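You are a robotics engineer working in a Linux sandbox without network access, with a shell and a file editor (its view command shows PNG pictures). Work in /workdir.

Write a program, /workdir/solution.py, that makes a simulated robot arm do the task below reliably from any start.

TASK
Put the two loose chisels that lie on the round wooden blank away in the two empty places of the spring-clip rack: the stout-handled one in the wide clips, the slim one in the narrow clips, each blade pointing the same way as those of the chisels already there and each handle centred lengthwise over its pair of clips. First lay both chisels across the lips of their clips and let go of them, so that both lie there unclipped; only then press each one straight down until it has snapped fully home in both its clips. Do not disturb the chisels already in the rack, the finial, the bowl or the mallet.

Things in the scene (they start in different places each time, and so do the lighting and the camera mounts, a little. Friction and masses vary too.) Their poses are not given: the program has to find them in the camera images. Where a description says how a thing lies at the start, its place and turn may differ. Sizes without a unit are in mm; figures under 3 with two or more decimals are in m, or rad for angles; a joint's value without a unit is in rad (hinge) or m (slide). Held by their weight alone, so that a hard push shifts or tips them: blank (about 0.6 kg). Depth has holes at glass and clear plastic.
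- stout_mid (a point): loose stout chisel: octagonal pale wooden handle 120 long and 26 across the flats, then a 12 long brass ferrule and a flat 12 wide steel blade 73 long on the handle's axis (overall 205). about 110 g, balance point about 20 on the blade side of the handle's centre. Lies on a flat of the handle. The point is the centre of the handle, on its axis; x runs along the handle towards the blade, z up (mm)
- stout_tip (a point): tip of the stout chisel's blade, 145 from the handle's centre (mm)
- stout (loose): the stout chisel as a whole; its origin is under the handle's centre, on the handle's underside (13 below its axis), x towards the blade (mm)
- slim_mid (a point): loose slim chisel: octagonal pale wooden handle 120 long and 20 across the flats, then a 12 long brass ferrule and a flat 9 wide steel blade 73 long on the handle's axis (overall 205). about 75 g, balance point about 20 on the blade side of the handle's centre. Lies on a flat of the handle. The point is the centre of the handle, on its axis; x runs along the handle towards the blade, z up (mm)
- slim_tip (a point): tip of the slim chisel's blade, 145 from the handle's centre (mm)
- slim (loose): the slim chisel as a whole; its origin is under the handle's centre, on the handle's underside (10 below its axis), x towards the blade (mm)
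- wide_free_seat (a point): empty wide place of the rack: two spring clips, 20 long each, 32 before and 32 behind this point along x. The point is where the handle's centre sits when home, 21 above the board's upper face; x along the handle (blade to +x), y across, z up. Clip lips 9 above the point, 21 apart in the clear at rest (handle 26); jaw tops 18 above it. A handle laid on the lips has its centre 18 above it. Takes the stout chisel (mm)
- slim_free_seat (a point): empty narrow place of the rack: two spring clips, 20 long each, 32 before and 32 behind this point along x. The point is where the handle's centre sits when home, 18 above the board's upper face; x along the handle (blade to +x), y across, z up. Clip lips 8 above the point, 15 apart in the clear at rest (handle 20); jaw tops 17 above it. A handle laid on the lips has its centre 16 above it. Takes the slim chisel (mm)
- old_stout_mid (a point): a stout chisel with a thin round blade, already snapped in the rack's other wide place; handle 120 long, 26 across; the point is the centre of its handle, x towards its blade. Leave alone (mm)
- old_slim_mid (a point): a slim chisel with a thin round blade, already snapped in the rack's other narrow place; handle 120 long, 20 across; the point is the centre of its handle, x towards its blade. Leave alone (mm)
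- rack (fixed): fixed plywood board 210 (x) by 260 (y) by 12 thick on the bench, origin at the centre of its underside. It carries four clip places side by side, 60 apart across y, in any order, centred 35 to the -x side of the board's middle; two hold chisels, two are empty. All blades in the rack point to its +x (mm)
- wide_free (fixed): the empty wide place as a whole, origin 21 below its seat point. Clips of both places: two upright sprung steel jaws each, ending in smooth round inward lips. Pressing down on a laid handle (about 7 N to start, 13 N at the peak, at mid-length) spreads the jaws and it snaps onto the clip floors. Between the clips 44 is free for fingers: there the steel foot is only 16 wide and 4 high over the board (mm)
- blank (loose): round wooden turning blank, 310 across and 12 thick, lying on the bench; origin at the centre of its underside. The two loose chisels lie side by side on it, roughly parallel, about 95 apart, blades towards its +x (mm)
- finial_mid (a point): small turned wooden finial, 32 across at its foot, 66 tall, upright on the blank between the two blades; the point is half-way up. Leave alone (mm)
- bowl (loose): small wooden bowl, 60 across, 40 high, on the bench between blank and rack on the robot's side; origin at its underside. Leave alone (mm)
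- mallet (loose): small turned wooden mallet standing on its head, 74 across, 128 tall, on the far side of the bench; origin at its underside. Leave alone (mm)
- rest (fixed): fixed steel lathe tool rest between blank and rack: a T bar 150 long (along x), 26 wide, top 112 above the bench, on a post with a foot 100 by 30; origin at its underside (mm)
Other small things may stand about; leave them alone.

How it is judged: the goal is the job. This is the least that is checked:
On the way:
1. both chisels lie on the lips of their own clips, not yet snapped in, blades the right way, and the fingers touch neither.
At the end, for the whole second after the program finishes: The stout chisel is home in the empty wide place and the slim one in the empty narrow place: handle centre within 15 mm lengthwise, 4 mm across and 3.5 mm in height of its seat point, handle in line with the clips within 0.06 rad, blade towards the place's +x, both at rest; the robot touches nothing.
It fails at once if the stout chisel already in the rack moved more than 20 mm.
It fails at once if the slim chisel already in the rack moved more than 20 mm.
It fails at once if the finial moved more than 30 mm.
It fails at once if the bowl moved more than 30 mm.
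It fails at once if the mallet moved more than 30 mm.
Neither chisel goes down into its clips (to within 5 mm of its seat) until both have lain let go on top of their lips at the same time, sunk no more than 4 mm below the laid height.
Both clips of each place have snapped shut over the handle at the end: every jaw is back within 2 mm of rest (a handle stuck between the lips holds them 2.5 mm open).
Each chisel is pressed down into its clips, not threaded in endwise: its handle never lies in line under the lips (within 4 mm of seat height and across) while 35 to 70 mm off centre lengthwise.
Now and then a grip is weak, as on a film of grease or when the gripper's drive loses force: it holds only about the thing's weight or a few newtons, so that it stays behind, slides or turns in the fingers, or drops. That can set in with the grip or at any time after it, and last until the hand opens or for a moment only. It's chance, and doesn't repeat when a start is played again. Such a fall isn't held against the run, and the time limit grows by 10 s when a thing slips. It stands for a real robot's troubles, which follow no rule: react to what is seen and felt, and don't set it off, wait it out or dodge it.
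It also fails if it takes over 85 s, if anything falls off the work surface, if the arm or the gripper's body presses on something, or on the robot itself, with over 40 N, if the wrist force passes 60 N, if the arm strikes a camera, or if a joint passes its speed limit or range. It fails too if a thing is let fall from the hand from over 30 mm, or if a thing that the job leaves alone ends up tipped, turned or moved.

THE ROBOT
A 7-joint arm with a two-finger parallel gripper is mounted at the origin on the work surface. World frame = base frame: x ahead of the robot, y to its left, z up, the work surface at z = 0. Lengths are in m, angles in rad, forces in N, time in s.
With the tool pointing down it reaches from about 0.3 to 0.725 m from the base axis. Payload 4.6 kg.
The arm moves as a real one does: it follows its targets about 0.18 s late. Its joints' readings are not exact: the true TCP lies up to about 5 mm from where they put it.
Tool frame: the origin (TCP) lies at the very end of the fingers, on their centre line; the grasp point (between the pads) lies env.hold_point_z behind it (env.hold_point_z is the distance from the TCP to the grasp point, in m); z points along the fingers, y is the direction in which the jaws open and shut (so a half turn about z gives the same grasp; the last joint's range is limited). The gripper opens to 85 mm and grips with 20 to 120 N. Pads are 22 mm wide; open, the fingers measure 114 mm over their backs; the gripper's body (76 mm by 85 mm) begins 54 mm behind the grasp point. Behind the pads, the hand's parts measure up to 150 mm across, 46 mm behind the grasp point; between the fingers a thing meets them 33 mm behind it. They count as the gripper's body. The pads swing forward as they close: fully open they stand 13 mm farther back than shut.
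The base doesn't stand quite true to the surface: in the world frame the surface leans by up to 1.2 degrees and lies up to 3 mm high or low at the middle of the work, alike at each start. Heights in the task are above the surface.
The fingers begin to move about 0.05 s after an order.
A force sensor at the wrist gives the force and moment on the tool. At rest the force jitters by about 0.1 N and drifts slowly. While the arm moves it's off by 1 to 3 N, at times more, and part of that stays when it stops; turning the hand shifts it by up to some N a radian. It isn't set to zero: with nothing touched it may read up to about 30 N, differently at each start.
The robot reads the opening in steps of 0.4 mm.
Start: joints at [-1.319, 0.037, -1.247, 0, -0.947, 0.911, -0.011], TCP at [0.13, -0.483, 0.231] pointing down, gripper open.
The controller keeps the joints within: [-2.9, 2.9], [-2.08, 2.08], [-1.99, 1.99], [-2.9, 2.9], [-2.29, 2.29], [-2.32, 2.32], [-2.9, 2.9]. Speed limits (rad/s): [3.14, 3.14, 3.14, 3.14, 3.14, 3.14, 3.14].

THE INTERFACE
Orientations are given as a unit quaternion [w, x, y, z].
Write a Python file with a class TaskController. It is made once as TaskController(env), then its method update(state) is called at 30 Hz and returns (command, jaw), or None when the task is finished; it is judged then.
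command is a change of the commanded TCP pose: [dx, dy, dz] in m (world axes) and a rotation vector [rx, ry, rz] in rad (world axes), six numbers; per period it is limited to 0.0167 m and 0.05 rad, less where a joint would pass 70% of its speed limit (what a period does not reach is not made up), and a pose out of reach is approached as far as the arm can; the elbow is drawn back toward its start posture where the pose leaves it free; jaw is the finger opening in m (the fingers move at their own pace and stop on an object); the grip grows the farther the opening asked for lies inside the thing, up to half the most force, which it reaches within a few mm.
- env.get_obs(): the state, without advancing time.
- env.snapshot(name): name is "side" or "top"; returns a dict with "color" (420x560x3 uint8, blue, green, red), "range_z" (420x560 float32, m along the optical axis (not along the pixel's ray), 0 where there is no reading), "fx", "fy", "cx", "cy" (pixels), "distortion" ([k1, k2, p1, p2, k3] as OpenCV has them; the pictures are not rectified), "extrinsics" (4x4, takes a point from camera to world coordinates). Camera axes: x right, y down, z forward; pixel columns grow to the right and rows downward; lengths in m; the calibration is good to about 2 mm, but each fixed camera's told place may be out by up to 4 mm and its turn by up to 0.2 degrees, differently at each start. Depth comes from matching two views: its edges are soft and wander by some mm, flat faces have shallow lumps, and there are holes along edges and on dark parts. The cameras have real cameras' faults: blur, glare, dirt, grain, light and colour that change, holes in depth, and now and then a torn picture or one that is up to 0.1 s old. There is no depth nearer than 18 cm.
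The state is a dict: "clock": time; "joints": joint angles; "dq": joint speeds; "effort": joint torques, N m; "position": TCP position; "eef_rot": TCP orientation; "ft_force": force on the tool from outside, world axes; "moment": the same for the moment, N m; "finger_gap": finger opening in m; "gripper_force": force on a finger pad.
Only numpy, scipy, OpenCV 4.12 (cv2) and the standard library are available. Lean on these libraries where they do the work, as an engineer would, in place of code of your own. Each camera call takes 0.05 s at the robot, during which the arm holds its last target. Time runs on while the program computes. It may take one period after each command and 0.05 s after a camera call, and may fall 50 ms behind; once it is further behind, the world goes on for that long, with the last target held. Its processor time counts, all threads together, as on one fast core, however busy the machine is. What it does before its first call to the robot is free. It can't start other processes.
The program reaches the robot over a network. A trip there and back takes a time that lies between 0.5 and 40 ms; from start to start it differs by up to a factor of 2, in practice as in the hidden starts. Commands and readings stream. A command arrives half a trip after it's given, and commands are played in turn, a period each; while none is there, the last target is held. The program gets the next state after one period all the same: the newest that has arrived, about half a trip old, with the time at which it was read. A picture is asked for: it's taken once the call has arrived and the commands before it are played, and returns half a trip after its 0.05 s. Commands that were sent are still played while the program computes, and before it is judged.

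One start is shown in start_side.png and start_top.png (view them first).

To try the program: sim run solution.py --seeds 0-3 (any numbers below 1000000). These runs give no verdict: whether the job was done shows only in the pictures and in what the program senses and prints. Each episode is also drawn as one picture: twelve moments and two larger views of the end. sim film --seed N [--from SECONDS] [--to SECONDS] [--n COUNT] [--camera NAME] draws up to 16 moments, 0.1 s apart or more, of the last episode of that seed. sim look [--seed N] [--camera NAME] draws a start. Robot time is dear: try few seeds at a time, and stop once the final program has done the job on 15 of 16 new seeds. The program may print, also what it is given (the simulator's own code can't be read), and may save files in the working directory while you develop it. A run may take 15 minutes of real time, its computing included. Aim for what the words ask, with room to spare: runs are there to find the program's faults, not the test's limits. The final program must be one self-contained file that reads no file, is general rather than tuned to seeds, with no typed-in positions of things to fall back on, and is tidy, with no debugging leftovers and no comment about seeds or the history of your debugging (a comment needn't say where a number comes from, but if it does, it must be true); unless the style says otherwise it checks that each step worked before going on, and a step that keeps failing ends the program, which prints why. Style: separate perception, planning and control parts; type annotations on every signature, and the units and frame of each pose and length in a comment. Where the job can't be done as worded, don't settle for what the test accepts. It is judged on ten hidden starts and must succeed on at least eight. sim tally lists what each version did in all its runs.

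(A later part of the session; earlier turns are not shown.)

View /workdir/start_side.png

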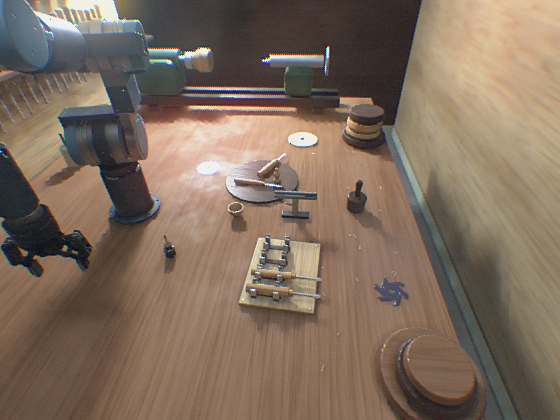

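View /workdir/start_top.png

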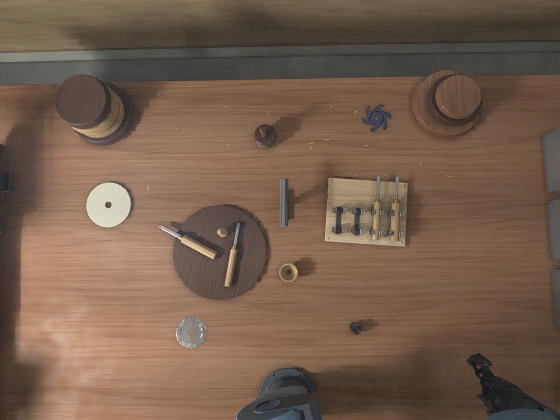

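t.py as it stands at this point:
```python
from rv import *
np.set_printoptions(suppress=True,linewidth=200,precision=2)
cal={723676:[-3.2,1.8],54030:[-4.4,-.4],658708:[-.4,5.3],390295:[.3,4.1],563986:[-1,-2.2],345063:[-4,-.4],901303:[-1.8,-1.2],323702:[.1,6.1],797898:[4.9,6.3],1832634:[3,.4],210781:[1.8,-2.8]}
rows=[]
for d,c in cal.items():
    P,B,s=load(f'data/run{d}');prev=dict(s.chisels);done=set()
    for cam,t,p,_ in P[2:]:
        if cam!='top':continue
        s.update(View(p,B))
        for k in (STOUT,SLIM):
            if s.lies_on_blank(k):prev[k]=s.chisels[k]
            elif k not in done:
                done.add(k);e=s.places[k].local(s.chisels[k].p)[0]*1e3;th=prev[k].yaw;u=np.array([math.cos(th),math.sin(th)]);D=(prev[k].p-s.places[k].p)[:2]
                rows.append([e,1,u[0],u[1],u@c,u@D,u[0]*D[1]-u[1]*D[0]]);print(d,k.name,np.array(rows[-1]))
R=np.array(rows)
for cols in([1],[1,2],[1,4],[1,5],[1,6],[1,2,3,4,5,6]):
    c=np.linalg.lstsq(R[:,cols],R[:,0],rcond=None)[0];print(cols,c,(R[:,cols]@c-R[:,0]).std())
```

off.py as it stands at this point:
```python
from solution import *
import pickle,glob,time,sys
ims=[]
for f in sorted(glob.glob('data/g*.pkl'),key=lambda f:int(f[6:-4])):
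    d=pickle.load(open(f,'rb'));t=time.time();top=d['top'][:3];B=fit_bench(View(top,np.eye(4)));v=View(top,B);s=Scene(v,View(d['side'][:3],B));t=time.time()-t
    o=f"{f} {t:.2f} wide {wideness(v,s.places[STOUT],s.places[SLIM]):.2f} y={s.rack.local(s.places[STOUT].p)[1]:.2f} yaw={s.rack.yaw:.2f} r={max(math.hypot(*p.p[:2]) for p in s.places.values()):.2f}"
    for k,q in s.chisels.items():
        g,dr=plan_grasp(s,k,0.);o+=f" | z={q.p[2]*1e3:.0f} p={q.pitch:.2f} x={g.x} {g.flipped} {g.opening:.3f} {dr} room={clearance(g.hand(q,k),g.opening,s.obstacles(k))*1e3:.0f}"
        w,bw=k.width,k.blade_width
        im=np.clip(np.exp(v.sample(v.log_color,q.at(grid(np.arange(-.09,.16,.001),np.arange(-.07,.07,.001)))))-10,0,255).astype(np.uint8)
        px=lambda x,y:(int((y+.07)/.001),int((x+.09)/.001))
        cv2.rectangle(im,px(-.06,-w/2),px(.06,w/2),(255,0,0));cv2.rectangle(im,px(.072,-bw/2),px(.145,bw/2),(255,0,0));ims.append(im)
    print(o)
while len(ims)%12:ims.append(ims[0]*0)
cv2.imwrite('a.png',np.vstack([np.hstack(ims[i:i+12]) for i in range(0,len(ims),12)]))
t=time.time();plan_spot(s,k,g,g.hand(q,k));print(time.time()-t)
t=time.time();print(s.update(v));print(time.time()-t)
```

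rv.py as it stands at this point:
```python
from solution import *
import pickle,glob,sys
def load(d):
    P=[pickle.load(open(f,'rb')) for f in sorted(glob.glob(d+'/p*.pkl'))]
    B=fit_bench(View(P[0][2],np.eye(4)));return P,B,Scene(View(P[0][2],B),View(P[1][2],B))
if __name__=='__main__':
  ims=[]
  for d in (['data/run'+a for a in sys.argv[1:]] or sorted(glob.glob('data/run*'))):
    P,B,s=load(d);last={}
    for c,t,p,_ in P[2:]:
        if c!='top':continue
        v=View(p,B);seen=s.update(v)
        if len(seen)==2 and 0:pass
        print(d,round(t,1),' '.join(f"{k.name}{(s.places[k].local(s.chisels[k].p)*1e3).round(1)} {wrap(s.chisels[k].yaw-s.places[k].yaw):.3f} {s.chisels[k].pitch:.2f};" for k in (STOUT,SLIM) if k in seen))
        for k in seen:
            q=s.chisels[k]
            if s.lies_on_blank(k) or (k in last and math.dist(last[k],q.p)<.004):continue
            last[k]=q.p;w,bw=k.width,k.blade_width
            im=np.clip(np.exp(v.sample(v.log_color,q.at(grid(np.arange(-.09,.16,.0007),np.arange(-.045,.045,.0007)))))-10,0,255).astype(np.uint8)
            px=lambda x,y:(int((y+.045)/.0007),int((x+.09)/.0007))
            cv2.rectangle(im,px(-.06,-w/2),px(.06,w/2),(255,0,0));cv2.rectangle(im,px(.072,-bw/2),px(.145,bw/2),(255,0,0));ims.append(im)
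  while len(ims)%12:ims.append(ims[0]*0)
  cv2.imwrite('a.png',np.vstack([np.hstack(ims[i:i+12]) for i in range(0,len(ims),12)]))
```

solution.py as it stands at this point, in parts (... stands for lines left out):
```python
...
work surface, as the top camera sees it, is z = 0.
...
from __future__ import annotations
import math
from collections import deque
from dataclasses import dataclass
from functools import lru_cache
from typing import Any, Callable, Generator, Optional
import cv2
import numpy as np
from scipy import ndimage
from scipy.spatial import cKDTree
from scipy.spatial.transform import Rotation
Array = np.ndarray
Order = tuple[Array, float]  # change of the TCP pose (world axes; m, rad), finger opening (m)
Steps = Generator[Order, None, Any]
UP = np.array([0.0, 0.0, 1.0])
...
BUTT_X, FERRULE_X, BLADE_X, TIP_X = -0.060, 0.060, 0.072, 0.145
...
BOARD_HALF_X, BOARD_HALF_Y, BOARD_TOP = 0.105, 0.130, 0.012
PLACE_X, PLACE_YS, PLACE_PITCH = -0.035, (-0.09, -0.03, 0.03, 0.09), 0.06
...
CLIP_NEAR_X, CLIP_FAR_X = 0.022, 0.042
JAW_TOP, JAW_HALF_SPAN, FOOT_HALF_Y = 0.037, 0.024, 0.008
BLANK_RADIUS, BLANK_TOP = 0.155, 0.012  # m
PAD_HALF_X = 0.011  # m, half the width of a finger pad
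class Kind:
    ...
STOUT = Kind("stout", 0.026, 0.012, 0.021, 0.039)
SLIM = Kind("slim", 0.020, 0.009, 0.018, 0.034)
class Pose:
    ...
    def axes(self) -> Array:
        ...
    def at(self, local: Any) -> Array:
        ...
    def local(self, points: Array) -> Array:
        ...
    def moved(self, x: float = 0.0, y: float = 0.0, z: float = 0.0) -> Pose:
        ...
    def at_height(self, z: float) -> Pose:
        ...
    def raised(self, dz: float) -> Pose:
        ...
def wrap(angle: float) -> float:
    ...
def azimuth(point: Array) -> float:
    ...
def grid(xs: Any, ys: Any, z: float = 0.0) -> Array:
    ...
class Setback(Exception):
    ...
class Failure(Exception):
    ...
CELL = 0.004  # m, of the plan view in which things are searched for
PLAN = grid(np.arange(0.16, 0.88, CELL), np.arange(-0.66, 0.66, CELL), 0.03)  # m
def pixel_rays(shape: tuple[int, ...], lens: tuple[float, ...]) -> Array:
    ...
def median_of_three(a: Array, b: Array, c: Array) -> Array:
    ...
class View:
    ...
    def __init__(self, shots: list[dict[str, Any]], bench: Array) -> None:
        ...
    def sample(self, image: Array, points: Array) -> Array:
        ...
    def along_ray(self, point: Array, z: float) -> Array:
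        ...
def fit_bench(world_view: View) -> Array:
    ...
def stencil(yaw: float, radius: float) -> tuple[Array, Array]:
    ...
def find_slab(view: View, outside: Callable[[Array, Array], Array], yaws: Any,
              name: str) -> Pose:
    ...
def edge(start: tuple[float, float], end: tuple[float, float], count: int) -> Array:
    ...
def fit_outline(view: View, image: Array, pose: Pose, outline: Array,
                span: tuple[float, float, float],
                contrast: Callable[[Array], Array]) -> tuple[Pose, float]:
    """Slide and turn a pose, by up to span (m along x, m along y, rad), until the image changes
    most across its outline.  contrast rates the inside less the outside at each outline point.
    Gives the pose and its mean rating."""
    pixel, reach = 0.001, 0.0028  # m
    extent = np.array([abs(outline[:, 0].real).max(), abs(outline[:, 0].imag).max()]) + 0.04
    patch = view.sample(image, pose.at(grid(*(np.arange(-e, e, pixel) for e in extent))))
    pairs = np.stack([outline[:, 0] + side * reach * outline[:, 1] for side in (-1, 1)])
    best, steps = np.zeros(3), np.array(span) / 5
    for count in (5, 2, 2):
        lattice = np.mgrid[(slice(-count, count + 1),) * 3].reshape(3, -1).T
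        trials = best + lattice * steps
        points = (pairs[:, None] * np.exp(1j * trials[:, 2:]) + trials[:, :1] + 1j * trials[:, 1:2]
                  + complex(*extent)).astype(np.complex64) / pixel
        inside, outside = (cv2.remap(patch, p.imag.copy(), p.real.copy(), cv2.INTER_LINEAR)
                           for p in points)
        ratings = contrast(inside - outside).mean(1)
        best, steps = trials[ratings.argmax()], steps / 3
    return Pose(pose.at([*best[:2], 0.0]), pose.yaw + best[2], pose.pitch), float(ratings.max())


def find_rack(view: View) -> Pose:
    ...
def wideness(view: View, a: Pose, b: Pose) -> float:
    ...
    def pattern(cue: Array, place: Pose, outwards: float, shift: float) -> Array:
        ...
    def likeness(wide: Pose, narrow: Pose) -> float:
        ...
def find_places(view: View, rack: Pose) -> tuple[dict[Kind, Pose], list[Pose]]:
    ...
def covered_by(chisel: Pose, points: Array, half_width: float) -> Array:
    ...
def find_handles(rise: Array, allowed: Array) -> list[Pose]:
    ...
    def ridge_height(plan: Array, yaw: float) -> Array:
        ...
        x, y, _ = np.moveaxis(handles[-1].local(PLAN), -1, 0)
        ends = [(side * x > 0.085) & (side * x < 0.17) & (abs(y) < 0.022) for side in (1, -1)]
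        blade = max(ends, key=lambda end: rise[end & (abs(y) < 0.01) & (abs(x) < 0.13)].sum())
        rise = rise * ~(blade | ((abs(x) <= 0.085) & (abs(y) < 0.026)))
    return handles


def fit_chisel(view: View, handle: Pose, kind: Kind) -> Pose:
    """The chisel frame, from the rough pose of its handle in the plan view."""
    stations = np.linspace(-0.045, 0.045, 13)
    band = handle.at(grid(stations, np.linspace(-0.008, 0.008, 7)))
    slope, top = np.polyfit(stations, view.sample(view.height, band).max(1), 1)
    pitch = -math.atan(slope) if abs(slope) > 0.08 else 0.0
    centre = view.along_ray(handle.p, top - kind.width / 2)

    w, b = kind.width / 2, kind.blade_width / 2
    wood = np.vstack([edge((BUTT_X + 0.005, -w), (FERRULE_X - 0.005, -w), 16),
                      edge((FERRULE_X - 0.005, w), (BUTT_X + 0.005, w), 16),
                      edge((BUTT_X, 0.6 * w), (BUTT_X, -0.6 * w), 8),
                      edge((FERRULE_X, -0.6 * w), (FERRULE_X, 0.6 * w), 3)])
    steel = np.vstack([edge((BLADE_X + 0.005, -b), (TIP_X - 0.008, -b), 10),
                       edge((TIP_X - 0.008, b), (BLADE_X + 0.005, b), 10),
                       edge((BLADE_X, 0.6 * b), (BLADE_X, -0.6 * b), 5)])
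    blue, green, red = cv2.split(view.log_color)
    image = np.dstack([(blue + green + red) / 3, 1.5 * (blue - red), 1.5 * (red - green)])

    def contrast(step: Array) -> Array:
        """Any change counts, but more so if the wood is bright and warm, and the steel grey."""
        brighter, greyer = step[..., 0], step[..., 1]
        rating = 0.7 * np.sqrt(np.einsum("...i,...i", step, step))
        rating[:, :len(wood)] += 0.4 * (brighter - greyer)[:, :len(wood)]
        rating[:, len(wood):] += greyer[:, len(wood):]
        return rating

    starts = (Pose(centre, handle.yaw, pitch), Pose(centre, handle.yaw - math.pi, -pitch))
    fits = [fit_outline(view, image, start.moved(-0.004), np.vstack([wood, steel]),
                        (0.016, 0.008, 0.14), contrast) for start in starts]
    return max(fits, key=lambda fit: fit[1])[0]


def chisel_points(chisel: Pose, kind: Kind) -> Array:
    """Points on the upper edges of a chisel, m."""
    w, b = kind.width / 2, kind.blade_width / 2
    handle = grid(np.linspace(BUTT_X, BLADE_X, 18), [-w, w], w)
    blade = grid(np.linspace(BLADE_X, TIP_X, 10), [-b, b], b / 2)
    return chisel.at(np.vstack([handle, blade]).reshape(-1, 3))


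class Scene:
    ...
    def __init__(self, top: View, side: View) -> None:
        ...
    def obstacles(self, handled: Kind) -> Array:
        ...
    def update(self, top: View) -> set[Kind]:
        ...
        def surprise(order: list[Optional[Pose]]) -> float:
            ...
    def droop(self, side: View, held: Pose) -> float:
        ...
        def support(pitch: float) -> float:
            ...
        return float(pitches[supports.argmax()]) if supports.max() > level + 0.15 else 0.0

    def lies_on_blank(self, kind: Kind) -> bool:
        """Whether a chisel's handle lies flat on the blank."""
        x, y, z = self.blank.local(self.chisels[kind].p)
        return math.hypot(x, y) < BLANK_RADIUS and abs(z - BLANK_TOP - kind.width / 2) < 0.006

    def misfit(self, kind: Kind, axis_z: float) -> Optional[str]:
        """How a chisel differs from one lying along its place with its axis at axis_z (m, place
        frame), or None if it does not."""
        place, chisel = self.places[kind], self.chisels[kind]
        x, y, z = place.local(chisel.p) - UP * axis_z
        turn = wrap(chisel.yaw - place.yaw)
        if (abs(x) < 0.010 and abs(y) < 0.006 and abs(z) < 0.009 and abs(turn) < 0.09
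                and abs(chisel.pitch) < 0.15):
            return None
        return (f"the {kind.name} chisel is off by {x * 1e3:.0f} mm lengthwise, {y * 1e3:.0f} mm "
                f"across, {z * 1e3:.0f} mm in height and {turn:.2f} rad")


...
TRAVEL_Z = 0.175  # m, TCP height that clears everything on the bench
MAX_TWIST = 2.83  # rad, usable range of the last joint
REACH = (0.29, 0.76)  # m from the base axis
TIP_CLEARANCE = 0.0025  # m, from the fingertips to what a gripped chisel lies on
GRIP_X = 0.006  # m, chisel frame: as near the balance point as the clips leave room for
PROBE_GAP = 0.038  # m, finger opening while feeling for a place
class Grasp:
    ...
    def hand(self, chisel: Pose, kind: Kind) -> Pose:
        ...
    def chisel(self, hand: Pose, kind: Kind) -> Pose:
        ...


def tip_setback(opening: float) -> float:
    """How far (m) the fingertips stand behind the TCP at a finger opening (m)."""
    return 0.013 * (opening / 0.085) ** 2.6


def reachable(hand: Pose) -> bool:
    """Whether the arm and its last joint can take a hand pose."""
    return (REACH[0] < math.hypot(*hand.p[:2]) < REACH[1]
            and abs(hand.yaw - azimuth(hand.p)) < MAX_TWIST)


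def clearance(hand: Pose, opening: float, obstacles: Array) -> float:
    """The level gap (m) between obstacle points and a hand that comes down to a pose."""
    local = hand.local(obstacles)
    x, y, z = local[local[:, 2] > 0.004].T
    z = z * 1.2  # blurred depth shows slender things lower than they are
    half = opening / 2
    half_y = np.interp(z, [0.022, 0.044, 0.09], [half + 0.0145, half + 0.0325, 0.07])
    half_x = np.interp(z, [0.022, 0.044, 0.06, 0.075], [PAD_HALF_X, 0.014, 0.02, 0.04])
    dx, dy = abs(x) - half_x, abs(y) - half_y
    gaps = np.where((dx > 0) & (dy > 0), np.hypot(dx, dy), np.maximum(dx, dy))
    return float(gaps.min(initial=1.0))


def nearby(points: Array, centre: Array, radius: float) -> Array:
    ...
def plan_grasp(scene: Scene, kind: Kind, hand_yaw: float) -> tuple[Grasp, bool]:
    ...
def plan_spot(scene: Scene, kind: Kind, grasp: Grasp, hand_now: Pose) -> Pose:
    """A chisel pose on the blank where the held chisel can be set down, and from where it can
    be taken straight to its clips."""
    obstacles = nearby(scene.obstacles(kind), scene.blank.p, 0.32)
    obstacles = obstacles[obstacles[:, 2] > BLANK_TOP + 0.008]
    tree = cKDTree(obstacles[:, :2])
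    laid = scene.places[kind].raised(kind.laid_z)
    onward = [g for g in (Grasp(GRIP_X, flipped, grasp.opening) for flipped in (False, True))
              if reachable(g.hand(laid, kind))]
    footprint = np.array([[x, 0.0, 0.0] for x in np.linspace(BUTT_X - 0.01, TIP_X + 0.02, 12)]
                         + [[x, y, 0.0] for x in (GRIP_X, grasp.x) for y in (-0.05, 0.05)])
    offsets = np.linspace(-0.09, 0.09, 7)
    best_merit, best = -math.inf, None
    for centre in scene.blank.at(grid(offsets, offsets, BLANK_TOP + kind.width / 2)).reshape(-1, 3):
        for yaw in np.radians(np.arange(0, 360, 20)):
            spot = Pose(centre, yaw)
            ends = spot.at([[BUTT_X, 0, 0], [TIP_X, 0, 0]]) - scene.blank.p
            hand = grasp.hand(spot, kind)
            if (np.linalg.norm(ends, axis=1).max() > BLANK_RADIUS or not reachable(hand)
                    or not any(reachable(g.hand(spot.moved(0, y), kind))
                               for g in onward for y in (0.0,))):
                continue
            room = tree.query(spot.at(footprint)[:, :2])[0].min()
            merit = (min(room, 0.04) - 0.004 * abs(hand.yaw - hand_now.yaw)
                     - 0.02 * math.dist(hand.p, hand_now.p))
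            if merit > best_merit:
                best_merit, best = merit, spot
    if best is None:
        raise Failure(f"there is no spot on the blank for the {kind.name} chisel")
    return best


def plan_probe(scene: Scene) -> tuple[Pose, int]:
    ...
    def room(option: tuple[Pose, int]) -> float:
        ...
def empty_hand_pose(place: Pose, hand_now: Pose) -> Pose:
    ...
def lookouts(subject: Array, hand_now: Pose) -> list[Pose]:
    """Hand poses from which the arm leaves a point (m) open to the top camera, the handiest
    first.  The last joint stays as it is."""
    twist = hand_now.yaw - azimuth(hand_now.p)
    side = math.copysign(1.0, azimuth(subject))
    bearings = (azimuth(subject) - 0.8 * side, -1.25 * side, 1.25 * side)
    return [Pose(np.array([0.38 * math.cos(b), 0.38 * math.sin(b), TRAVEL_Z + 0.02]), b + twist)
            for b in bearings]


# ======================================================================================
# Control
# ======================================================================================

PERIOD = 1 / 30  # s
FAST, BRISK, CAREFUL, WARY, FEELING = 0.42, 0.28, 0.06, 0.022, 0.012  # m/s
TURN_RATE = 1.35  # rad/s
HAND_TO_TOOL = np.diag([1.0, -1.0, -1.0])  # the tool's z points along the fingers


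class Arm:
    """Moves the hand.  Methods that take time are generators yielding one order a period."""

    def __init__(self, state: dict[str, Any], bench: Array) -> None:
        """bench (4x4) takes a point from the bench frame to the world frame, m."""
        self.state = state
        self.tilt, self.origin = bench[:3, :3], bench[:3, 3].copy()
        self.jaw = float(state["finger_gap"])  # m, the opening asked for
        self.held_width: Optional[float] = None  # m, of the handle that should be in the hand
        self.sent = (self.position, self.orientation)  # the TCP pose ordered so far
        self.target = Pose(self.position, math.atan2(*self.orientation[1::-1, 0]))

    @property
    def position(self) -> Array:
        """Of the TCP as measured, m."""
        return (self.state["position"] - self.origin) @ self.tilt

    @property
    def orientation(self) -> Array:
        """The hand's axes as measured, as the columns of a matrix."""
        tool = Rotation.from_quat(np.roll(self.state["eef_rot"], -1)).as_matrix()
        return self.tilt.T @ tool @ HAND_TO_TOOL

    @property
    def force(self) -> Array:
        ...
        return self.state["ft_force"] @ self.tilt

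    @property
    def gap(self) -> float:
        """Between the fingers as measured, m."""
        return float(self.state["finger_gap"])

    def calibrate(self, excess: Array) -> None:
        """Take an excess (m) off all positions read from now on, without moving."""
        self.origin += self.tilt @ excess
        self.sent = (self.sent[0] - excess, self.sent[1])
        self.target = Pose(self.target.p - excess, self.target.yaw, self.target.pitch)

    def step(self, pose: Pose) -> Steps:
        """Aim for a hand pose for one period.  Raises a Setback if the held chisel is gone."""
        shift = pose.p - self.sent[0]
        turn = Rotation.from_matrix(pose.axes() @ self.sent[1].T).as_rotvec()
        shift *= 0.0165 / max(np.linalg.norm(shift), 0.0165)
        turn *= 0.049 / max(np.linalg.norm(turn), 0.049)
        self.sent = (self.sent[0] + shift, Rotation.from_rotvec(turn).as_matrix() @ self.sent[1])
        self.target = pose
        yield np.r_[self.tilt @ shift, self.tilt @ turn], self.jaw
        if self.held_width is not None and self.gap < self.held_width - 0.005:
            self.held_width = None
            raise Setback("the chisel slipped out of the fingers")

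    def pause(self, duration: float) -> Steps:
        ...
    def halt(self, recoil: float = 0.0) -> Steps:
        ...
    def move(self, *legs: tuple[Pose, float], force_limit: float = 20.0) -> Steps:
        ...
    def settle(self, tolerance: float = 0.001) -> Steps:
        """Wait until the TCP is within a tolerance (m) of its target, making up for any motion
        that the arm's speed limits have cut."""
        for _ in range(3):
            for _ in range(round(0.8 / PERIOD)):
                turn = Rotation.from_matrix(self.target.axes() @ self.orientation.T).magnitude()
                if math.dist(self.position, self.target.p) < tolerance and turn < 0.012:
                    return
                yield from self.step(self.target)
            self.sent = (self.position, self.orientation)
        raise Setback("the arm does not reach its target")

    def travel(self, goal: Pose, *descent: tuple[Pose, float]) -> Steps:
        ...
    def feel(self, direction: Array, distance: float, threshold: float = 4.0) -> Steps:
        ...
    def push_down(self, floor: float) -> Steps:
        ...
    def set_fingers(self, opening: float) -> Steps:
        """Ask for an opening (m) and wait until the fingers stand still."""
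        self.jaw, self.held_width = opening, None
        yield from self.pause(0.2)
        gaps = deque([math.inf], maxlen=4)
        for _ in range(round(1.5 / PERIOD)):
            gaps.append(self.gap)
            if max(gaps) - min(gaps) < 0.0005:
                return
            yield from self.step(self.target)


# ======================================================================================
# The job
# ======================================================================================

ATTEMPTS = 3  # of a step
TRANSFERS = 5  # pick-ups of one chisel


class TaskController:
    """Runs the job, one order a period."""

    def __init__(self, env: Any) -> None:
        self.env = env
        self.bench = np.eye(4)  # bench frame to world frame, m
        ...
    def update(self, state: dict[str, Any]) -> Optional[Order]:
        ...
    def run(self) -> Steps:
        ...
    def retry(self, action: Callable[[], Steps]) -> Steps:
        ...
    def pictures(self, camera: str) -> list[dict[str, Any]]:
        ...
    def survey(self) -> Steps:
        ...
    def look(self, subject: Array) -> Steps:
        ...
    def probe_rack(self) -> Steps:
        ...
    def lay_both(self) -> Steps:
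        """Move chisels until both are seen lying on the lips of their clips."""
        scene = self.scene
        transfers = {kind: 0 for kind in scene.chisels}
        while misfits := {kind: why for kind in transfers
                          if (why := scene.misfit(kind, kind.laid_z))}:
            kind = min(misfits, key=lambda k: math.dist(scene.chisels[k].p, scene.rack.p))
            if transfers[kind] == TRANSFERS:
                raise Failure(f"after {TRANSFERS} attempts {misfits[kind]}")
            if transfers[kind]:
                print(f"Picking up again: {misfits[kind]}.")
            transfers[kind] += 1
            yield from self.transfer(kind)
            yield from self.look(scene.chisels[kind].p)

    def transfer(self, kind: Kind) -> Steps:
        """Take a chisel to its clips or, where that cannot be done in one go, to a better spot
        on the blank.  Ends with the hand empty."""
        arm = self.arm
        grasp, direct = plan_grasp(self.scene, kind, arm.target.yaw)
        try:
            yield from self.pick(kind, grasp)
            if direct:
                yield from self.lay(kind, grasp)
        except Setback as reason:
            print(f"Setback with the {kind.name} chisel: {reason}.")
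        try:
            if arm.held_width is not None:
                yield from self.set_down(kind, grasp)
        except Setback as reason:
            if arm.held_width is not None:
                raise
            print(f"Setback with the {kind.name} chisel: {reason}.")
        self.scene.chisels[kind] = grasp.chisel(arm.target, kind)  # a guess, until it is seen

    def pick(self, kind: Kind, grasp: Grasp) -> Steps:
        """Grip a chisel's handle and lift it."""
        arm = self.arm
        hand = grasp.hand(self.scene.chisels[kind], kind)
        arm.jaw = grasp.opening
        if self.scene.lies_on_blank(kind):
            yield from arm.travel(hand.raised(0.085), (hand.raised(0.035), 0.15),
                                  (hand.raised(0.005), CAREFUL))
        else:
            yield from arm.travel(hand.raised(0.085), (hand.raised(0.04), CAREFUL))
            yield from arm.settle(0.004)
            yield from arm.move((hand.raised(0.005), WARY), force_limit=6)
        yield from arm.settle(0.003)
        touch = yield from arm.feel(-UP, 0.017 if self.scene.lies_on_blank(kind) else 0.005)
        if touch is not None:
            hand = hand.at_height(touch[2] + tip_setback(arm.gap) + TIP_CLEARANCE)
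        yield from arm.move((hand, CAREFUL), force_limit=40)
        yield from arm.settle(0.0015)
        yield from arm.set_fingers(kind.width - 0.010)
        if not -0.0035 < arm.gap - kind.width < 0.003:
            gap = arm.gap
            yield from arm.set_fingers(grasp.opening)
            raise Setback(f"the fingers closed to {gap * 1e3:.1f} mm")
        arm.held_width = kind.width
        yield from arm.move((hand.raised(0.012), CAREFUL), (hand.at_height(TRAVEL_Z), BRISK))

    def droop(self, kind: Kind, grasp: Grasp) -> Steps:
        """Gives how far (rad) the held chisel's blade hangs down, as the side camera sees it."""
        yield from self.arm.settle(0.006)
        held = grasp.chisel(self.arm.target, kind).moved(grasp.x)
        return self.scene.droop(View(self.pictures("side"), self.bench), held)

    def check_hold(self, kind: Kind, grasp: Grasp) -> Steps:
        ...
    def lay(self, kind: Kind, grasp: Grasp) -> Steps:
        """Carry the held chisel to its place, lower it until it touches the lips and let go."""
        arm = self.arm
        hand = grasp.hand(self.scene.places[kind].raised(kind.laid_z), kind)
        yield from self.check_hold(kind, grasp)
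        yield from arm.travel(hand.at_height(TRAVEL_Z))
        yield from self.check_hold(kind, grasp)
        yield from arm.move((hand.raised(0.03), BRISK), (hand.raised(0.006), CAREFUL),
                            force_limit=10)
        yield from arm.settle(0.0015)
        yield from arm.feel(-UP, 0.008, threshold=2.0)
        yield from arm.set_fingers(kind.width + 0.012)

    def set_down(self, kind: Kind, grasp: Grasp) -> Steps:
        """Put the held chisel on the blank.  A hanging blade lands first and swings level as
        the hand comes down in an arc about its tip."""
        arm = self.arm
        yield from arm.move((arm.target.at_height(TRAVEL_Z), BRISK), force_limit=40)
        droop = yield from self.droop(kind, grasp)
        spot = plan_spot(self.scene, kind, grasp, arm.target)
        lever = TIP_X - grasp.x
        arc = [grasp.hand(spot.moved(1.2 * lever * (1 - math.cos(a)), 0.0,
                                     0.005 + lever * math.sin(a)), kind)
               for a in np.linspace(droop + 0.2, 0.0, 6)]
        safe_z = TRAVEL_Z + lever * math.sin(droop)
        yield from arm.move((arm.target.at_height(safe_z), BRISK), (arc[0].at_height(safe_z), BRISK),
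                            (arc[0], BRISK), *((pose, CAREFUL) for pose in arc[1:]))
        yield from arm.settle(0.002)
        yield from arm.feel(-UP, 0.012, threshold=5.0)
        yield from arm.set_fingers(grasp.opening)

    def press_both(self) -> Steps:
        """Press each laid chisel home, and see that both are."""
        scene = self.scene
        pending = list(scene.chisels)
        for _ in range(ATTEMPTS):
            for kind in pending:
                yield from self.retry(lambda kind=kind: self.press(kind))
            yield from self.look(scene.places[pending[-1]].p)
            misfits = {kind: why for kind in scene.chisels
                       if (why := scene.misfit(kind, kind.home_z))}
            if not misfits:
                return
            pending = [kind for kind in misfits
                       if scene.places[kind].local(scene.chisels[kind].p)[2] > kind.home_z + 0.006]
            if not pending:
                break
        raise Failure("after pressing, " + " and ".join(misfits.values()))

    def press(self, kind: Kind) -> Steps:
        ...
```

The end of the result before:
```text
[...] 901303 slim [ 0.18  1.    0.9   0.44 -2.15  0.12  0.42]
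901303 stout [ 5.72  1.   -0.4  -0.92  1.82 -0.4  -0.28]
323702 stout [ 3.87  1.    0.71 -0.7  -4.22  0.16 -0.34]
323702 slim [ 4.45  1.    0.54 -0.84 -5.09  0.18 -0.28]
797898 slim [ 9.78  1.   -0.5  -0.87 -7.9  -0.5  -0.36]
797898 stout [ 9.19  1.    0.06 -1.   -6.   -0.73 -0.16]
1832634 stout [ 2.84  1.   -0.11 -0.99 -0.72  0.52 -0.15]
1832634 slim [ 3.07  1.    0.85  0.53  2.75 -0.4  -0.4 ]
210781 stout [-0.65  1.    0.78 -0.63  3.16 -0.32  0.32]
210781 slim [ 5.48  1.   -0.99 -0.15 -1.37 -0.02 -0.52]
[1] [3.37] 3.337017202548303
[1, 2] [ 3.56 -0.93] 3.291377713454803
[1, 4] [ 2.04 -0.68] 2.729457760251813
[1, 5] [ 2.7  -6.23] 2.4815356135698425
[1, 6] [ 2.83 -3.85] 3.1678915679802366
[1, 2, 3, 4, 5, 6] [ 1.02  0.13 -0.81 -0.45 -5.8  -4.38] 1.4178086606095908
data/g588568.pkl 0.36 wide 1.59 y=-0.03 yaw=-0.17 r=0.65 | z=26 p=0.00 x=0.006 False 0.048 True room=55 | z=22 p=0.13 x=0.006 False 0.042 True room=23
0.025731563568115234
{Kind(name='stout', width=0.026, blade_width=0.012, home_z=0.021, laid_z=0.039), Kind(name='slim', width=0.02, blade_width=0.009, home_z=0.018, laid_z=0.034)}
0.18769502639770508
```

```bash
cd /workdir; cat > t.py <<'E'
from solution import *
import pickle,glob
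R=[];W=[]
for f in glob.glob('data/g*.pkl'):
    d=pickle.load(open(f,'rb'));top=d['top'][:3];B=fit_bench(View(top,np.eye(4)));v=View(top,B);r=find_rack(v);pl,_=find_places(v,r)
    o=[]
    for p in pl.values():
        ys=np.arange(-.016,.016,.0002);g=np.gradient(v.sample(v.log_color.mean(2),p.at(grid(np.linspace(-.014,.014,9),ys,.004))).mean(0))
        a=np.clip(-g,0,None)**2*(ys<0);b=np.clip(g,0,None)**2*(ys>0)
        o.append((r.local(p.p)[1],((a*ys).sum()/a.sum()+(b*ys).sum()/b.sum())/2))
    R.append((o[0][0]-o[1][0],o[0][1]-o[1][1]));W+=[o[0][1],o[1][1]]
R=np.array(R);k=R[:,0]@R[:,1]/(R[:,0]@R[:,0]);print(k,(R[:,1]-k*R[:,0]).std()/np.linalg.norm(R[:,0]),np.mean(W),np.std(W))
E
python3 t.py
```

```text
-0.0018212776187458341 0.0005888781943969366 -0.0005326229824464741 0.0003562745389988284
```

```bash
cd /workdir; cat > e6.py <<'E'
exec(open('ed.py').read())
rep('    best, steps = np.zeros(3)','    return Pose(pose.at([*best','''    best = np.zeros(3)
    for counts, fineness in (((5, 5, 5), 5), ((25, 0, 0), 15), ((2, 2, 2), 15), ((2, 2, 2), 45)):
        lattice = np.mgrid[tuple(slice(-n, n + 1) for n in counts)].reshape(3, -1).T
        trials = best + lattice * span / fineness
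        points = (pairs[:, None] * np.exp(1j * trials[:, 2:]) + trials[:, :1] + 1j * trials[:, 1:2]
                  + complex(*extent)).astype(np.complex64) / pixel
        inside, outside = (cv2.remap(patch, p.imag.copy(), p.real.copy(), cv2.INTER_LINEAR,
                                     borderMode=cv2.BORDER_REPLICATE) for p in points)
        ratings = contrast(inside - outside).mean(1)
        best = trials[ratings.argmax()]
''')
sub("by up to span (m along x","by about span (m along x")
rep('def fit_chisel','    w, b = kind.width','''def fit_height(view: View, handle: Pose, kind: Kind) -> Pose:
    """A handle's pose, moved along the line of sight and pitched to agree with the depth."""
    stations = np.linspace(-0.045, 0.045, 13)
    band = handle.at(grid(stations, np.linspace(-0.008, 0.008, 7)))
    slope, top = np.polyfit(stations, view.sample(view.height, band).max(1), 1)
    pitch = -math.atan(slope) if abs(slope) > 0.08 else 0.0
    return Pose(view.along_ray(handle.p, top - kind.width / 2), handle.yaw, pitch)


def fit_chisel(view: View, handle: Pose, kind: Kind) -> Pose:
    """The chisel frame, from the rough pose of its handle in the plan view."""
''')
sub('''(BUTT_X, -0.6 * w), 8),
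                      edge((FERRULE_X, -0.6 * w), (FERRULE_X, 0.6 * w), 3)])''','''(BUTT_X, -0.6 * w), 8)])''')
sub('''                       edge((BLADE_X, 0.6 * b), (BLADE_X, -0.6 * b), 5)])''','''                       edge((BLADE_X, 0.6 * b), (BLADE_X, -0.6 * b), 8),
                       edge((TIP_X, -0.3 * b), (TIP_X, 0.3 * b), 3)])''')
rep('    starts = (Pose(centre','def chisel_points','''    starts = [fit_height(view, Pose(handle.p, handle.yaw - turn), kind) for turn in (0.0, math.pi)]
    fits = [fit_outline(view, image, start.moved(-0.004), np.vstack([wood, steel]),
                        (0.016, 0.008, 0.14), contrast) for start in starts]
    return fit_height(view, max(fits, key=lambda fit: fit[1])[0], kind)


''')
sub("abs(x) < 0.010 and abs(y) < 0.006","abs(x) < end_play and abs(y) < 0.007")
sub('''axis_z: float) -> Optional[str]:
        """How a chisel differs from one lying along its place with its axis at axis_z (m, place
        frame), or None if it does not."""''','''axis_z: float, end_play: float) -> Optional[str]:
        """How a chisel differs from one lying along its place, centred to within end_play (m) and
        with its axis at axis_z (m, place frame), or None if it does not."""''')
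sub("scene.misfit(kind, kind.laid_z)","scene.misfit(kind, kind.laid_z, 0.008)")
sub("scene.misfit(kind, kind.home_z)","scene.misfit(kind, kind.home_z, 0.012)")
rep('        self.tilt, self.origin =','    @property\n    def orientation','''        self.tilt, self.origin = bench[:3, :3], bench[:3, 3]
        self.excess = np.zeros(3)  # m, of the arm's reading over the camera's, where it was felt
        self.felt_at = np.zeros(3)  # m
        self.jaw = self.gap  # m, the opening asked for
        self.holding = False
        self.sent = (self.reading, self.orientation)  # the pose ordered so far, as the arm reads it
        self.target = Pose(self.position, math.atan2(self.orientation[1, 0], self.orientation[0, 0]))

    @property
    def reading(self) -> Array:
        """The TCP's position as the arm reads it, m."""
        return (self.state["position"] - self.origin) @ self.tilt

    @property
    def position(self) -> Array:
        """The TCP's position, corrected to agree with the camera, m."""
        return self.reading - self.correction(self.reading)

''')
rep('    def calibrate(','        turn = Rotation.from_matrix(pose','''    def correction(self, point: Array) -> Array:
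        """By how much (m) the arm's reading exceeds the camera's at a point.  The arm's own error
        changes from place to place, so far from the touch only part of the level excess holds."""
        share = 0.4 + 0.6 * math.exp(-(math.dist(point, self.felt_at) / 0.4) ** 4)
        return self.excess * [share, share, 1.0]

    def calibrate(self, excess: Array) -> None:
        """Take a further excess (m), felt where the hand is now, off the positions read."""
        self.excess, self.felt_at = self.excess + excess, self.reading
        self.target = Pose(self.target.p - excess, self.target.yaw, self.target.pitch)

    def step(self, pose: Pose) -> Steps:
        """Aim for a hand pose for one period.  Raises a Setback if the held chisel is gone."""
        shift = pose.p + self.correction(pose.p) - self.sent[0]
''')
sub('''        if self.held_width is not None and self.gap < self.held_width - 0.005:
            self.held_width = None
''','''        if self.holding and self.gap < self.jaw + 0.002:
            self.holding = False
''')
sub("            self.sent = (self.position, self.orientation)\n","            self.sent = (self.reading, self.orientation)\n")
sub("self.jaw, self.held_width = opening, None","self.jaw, self.holding = opening, False")
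s=s.replace("arm.held_width is not None","arm.holding")
rep("        yield from arm.set_fingers(kind.width - 0.010)","        yield from arm.move((hand.raised(0.012)",'''        yield from self.grip(kind, grasp)
''')
sub('''    def droop(self, kind: Kind, grasp: Grasp) -> Steps:''','''    def grip(self, kind: Kind, grasp: Grasp) -> Steps:
        """Close the fingers until they hold a handle of the right width firmly."""
        arm = self.arm
        for _ in range(ATTEMPTS):
            yield from arm.set_fingers(kind.width - 0.010)
            gap, force = arm.gap, arm.state["gripper_force"]
            fits = -0.004 < gap - kind.width < 0.003
            if fits and force > FIRM_GRIP:
                arm.holding = True
                return
            yield from arm.set_fingers(grasp.opening)
            if not fits:
                break
        raise Setback(f"the fingers closed to {gap * 1e3:.1f} mm with {force:.0f} N")

    def droop(self, kind: Kind, grasp: Grasp) -> Steps:''')
sub("TRANSFERS = 5  # pick-ups of one chisel\n","TRANSFERS = 5  # pick-ups of one chisel\nFIRM_GRIP = 40.0  # N on a pad\n")
sub('''(hand.raised(0.03), BRISK), (hand.raised(0.006), CAREFUL),
                            force_limit=10)
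        yield from arm.settle(0.0015)
        yield from arm.feel(-UP, 0.008, threshold=2.0)''','''(hand.raised(0.045), BRISK), (hand.raised(0.012), CAREFUL),
                            force_limit=10)
        yield from arm.settle(0.002)
        yield from arm.feel(-UP, 0.014, threshold=2.0)''')
sub("0.005 + lever * math.sin(a)","0.013 + lever * math.sin(a)")
sub("arm.feel(-UP, 0.012, threshold=5.0)","arm.feel(-UP, 0.022, threshold=6.0)")
sub('''            if (np.linalg.norm(ends, axis=1).max() > BLANK_RADIUS or not reachable(hand)
                    or not any(reachable(g.hand(spot.moved(0, y), kind))
                               for g in onward for y in (0.0,))):''','''            if (np.linalg.norm(ends, axis=1).max() > BLANK_RADIUS or not reachable(hand)
                    or not any(reachable(g.hand(spot, kind), spare=0.15) for g in onward)):''')
rep('def reachable','def clearance','''def reachable(hand: Pose, spare: float = 0.0) -> bool:
    """Whether the arm can take a hand pose, with some of the last joint's range to spare, rad."""
    return (REACH[0] < math.hypot(*hand.p[:2]) < REACH[1]
            and abs(hand.yaw - azimuth(hand.p)) < MAX_TWIST - spare)


''')
open('solution.py','w').write(s)
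E
python3 e6.py; echo 'print("probe",[round(x) for x in PR])' >> off.py; sed -i 's/^ims=\[\]/ims=[];PR=[]/; s/^    print(o)/    print(o);pl,sd=plan_probe(s);PR.append(1e3*clearance(pl.moved(0,sd*.012),PROBE_GAP,s.fixtures[s.fixtures[:,2]>.065]))/' off.py; python3 off.py > o1.txt; cp a.png b.png; grep -c 'p=-\?0.00.*p=-\?0.00' o1.txt; tail -2 o1.txt; python3 rv.py | grep 54030
cat > h_pivot.py <<'E'
_U=TaskController
class TaskController(_U):
    n=0;t0=None;was=False
    def update(s,st):
        r=super().update(st)
        if s.arm.holding and not s.was:s.n+=1;s.t0=st['clock']
        s.was=s.arm.holding
        if r is not None and s.was and s.n in PLANS:
            t=st['clock']-s.t0;a,b,d=PLANS[s.n]
            if a<t<b:return r[0],s.arm.jaw+.010+d
        return r
PLANS={1:(.5,1.2,-.0002),3:(2.7,2.95,.008)}
E
python3 mkdev.py h_pivot.py; sim run dev.py --seeds 18-20
```

View /workdir/b.png

```text
35
0.19847798347473145
probe [235, 220, 21, 168, 139, 67, 274, 251, 50, 209, 183, 211, 227, 166, 271, 196, -9, 164, 61, 140, 110, 107, 150, 53, 200, 199, 181, 248, -2, 206, 142, 214, 190, 244, 192, 241]
data/run54030 21.7 stout[ 8.3  2.3 38.9] -0.012 0.00; slim[  34.8 -485.7   11.5] -0.807 0.00;
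data/run54030 33.4 stout[ 7.2  2.1 39.1] -0.012 0.00; slim[ 0.8  1.  32.3] -0.006 0.00;
data/run54030 43.3 stout[ 5.9  1.9 20.8] -0.012 0.00; slim[ 2.1  6.1 18.4] -0.053 0.00;
seed 18: ran (64.09 s, 1.26 s of it while the program computed)
  peaks (forces smoothed over 0.04 s; joint_speed as a share of its limit): {'wrist_N': 31.27, 'joint_speed': 0.59}
  printed:
    /workdir/data/run778731
    7.8 calibrate [-1.7, 1.0, 3.5]
    14.1 pick stout x=0.006 flip=False open=0.048 gap=0.0260 f=7 room=78
    18.9 lay dz=0.6
    20.6 update stout[1.7, -0.6, 41.3] 0.009 0.00; slim[39.7, 368.4, 8.9] -2.783 0.00;
    25.8 pick slim x=0.006 flip=True open=0.042 gap=0.0182 f=62 room=74
    31.5 update stout[1.7, -0.4, 41.4] 0.006 0.00; slim[89.2, 296.5, 9.2] 2.951 0.00;
    Picking up again: the slim chisel is off by 89 mm lengthwise, 297 mm across, -25 mm in height and 2.95 rad.
    39.1 pick slim x=0.006 flip=False open=0.042 gap=0.0182 f=59 room=25
    Setback with the slim chisel: the chisel slipped out of the fingers.
    42.5 update stout[1.7, -0.6, 41.5] 0.009 0.00; slim[7.9, 196.7, 9.3] 0.707 0.00;
    Picking up again: the slim chisel is off by 8 mm lengthwise, 197 mm across, -25 mm in height and 0.71 rad.
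    47.8 pick slim x=0.006 flip=False open=0.042 gap=0.0178 f=63 room=19
    51.8 lay dz=4.2
    53.6 update stout[2.8, -0.2, 41.2] 0.006 0.00; slim[1.5, -0.9, 31.6] 0.009 0.00;
    57.5 push_down -0.4
    60.7 push_down -0.4
    62.4 update stout[2.0, -0.4, 23.2] 0.006 0.00; slim[-0.3, -1.1, 16.3] 0.009 0.00;
    Done: both chisels are home.
seed 19: ran (45.52 s, 0.96 s of it while the program computed)
  peaks (forces smoothed over 0.04 s; joint_speed as a share of its limit): {'wrist_N': 29.92, 'joint_speed': 0.33}
  printed:
    /workdir/data/run588468
    7.8 calibrate [-3.1, -1.0, 2.6]
    14.3 pick slim x=0.006 flip=False open=0.042 gap=0.0198 f=6 room=20
    19.2 lay dz=0.0
    21.3 update slim[-2.3, -1.1, 33.0] 0.005 0.00; stout[-294.6, 541.1, 12.9] 1.831 0.00;
    26.9 pick stout x=0.006 flip=False open=0.048 gap=0.0244 f=59 room=55
    32.2 lay dz=0.1
    34.3 update slim[-2.4, -1.0, 33.5] 0.005 0.00; stout[-1.7, -0.1, 39.3] 0.002 0.00;
    38.6 push_down -0.4
    41.8 push_down -0.5
    43.9 update slim[-1.3, -1.1, 18.3] 0.008 0.00; stout[-2.0, -0.5, 21.8] 0.005 0.00;
    Done: both chisels are home.
seed 20: ran (44.02 s, 0.96 s of it while the program computed)
  peaks (forces smoothed over 0.04 s; joint_speed as a share of its limit): {'wrist_N': 29.39, 'joint_speed': 0.39}
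  printed:
    /workdir/data/run1555311
    9.2 calibrate [-0.2, 3.3, -10.9]
    15.4 pick stout x=0.006 flip=False open=0.048 gap=0.0260 f=8 room=27
    19.9 lay dz=0.5
    21.8 update stout[-0.6, -1.4, 40.0] 0.009 0.00;
    26.5 pick slim x=0.006 flip=False open=0.042 gap=0.0182 f=59 room=64
    31.5 lay dz=-0.1
    33.4 update slim[1.3, -1.4, 31.7] 0.006 0.00; stout[-0.6, -1.4, 39.0] 0.006 0.00;
    37.2 push_down -0.2
    40.4 push_down -0.5
    42.4 update slim[1.3, -0.6, 16.6] 0.009 0.00; stout[-2.3, -0.4, 22.4] 0.000 0.00;
    Done: both chisels are home.
seed 18 drawn, picture: /workdir/pics/film_58_18.png
seed 19 drawn, picture: /workdir/pics/film_58_19.png
seed 20 drawn, picture: /workdir/pics/film_58_20.png
3 run
```

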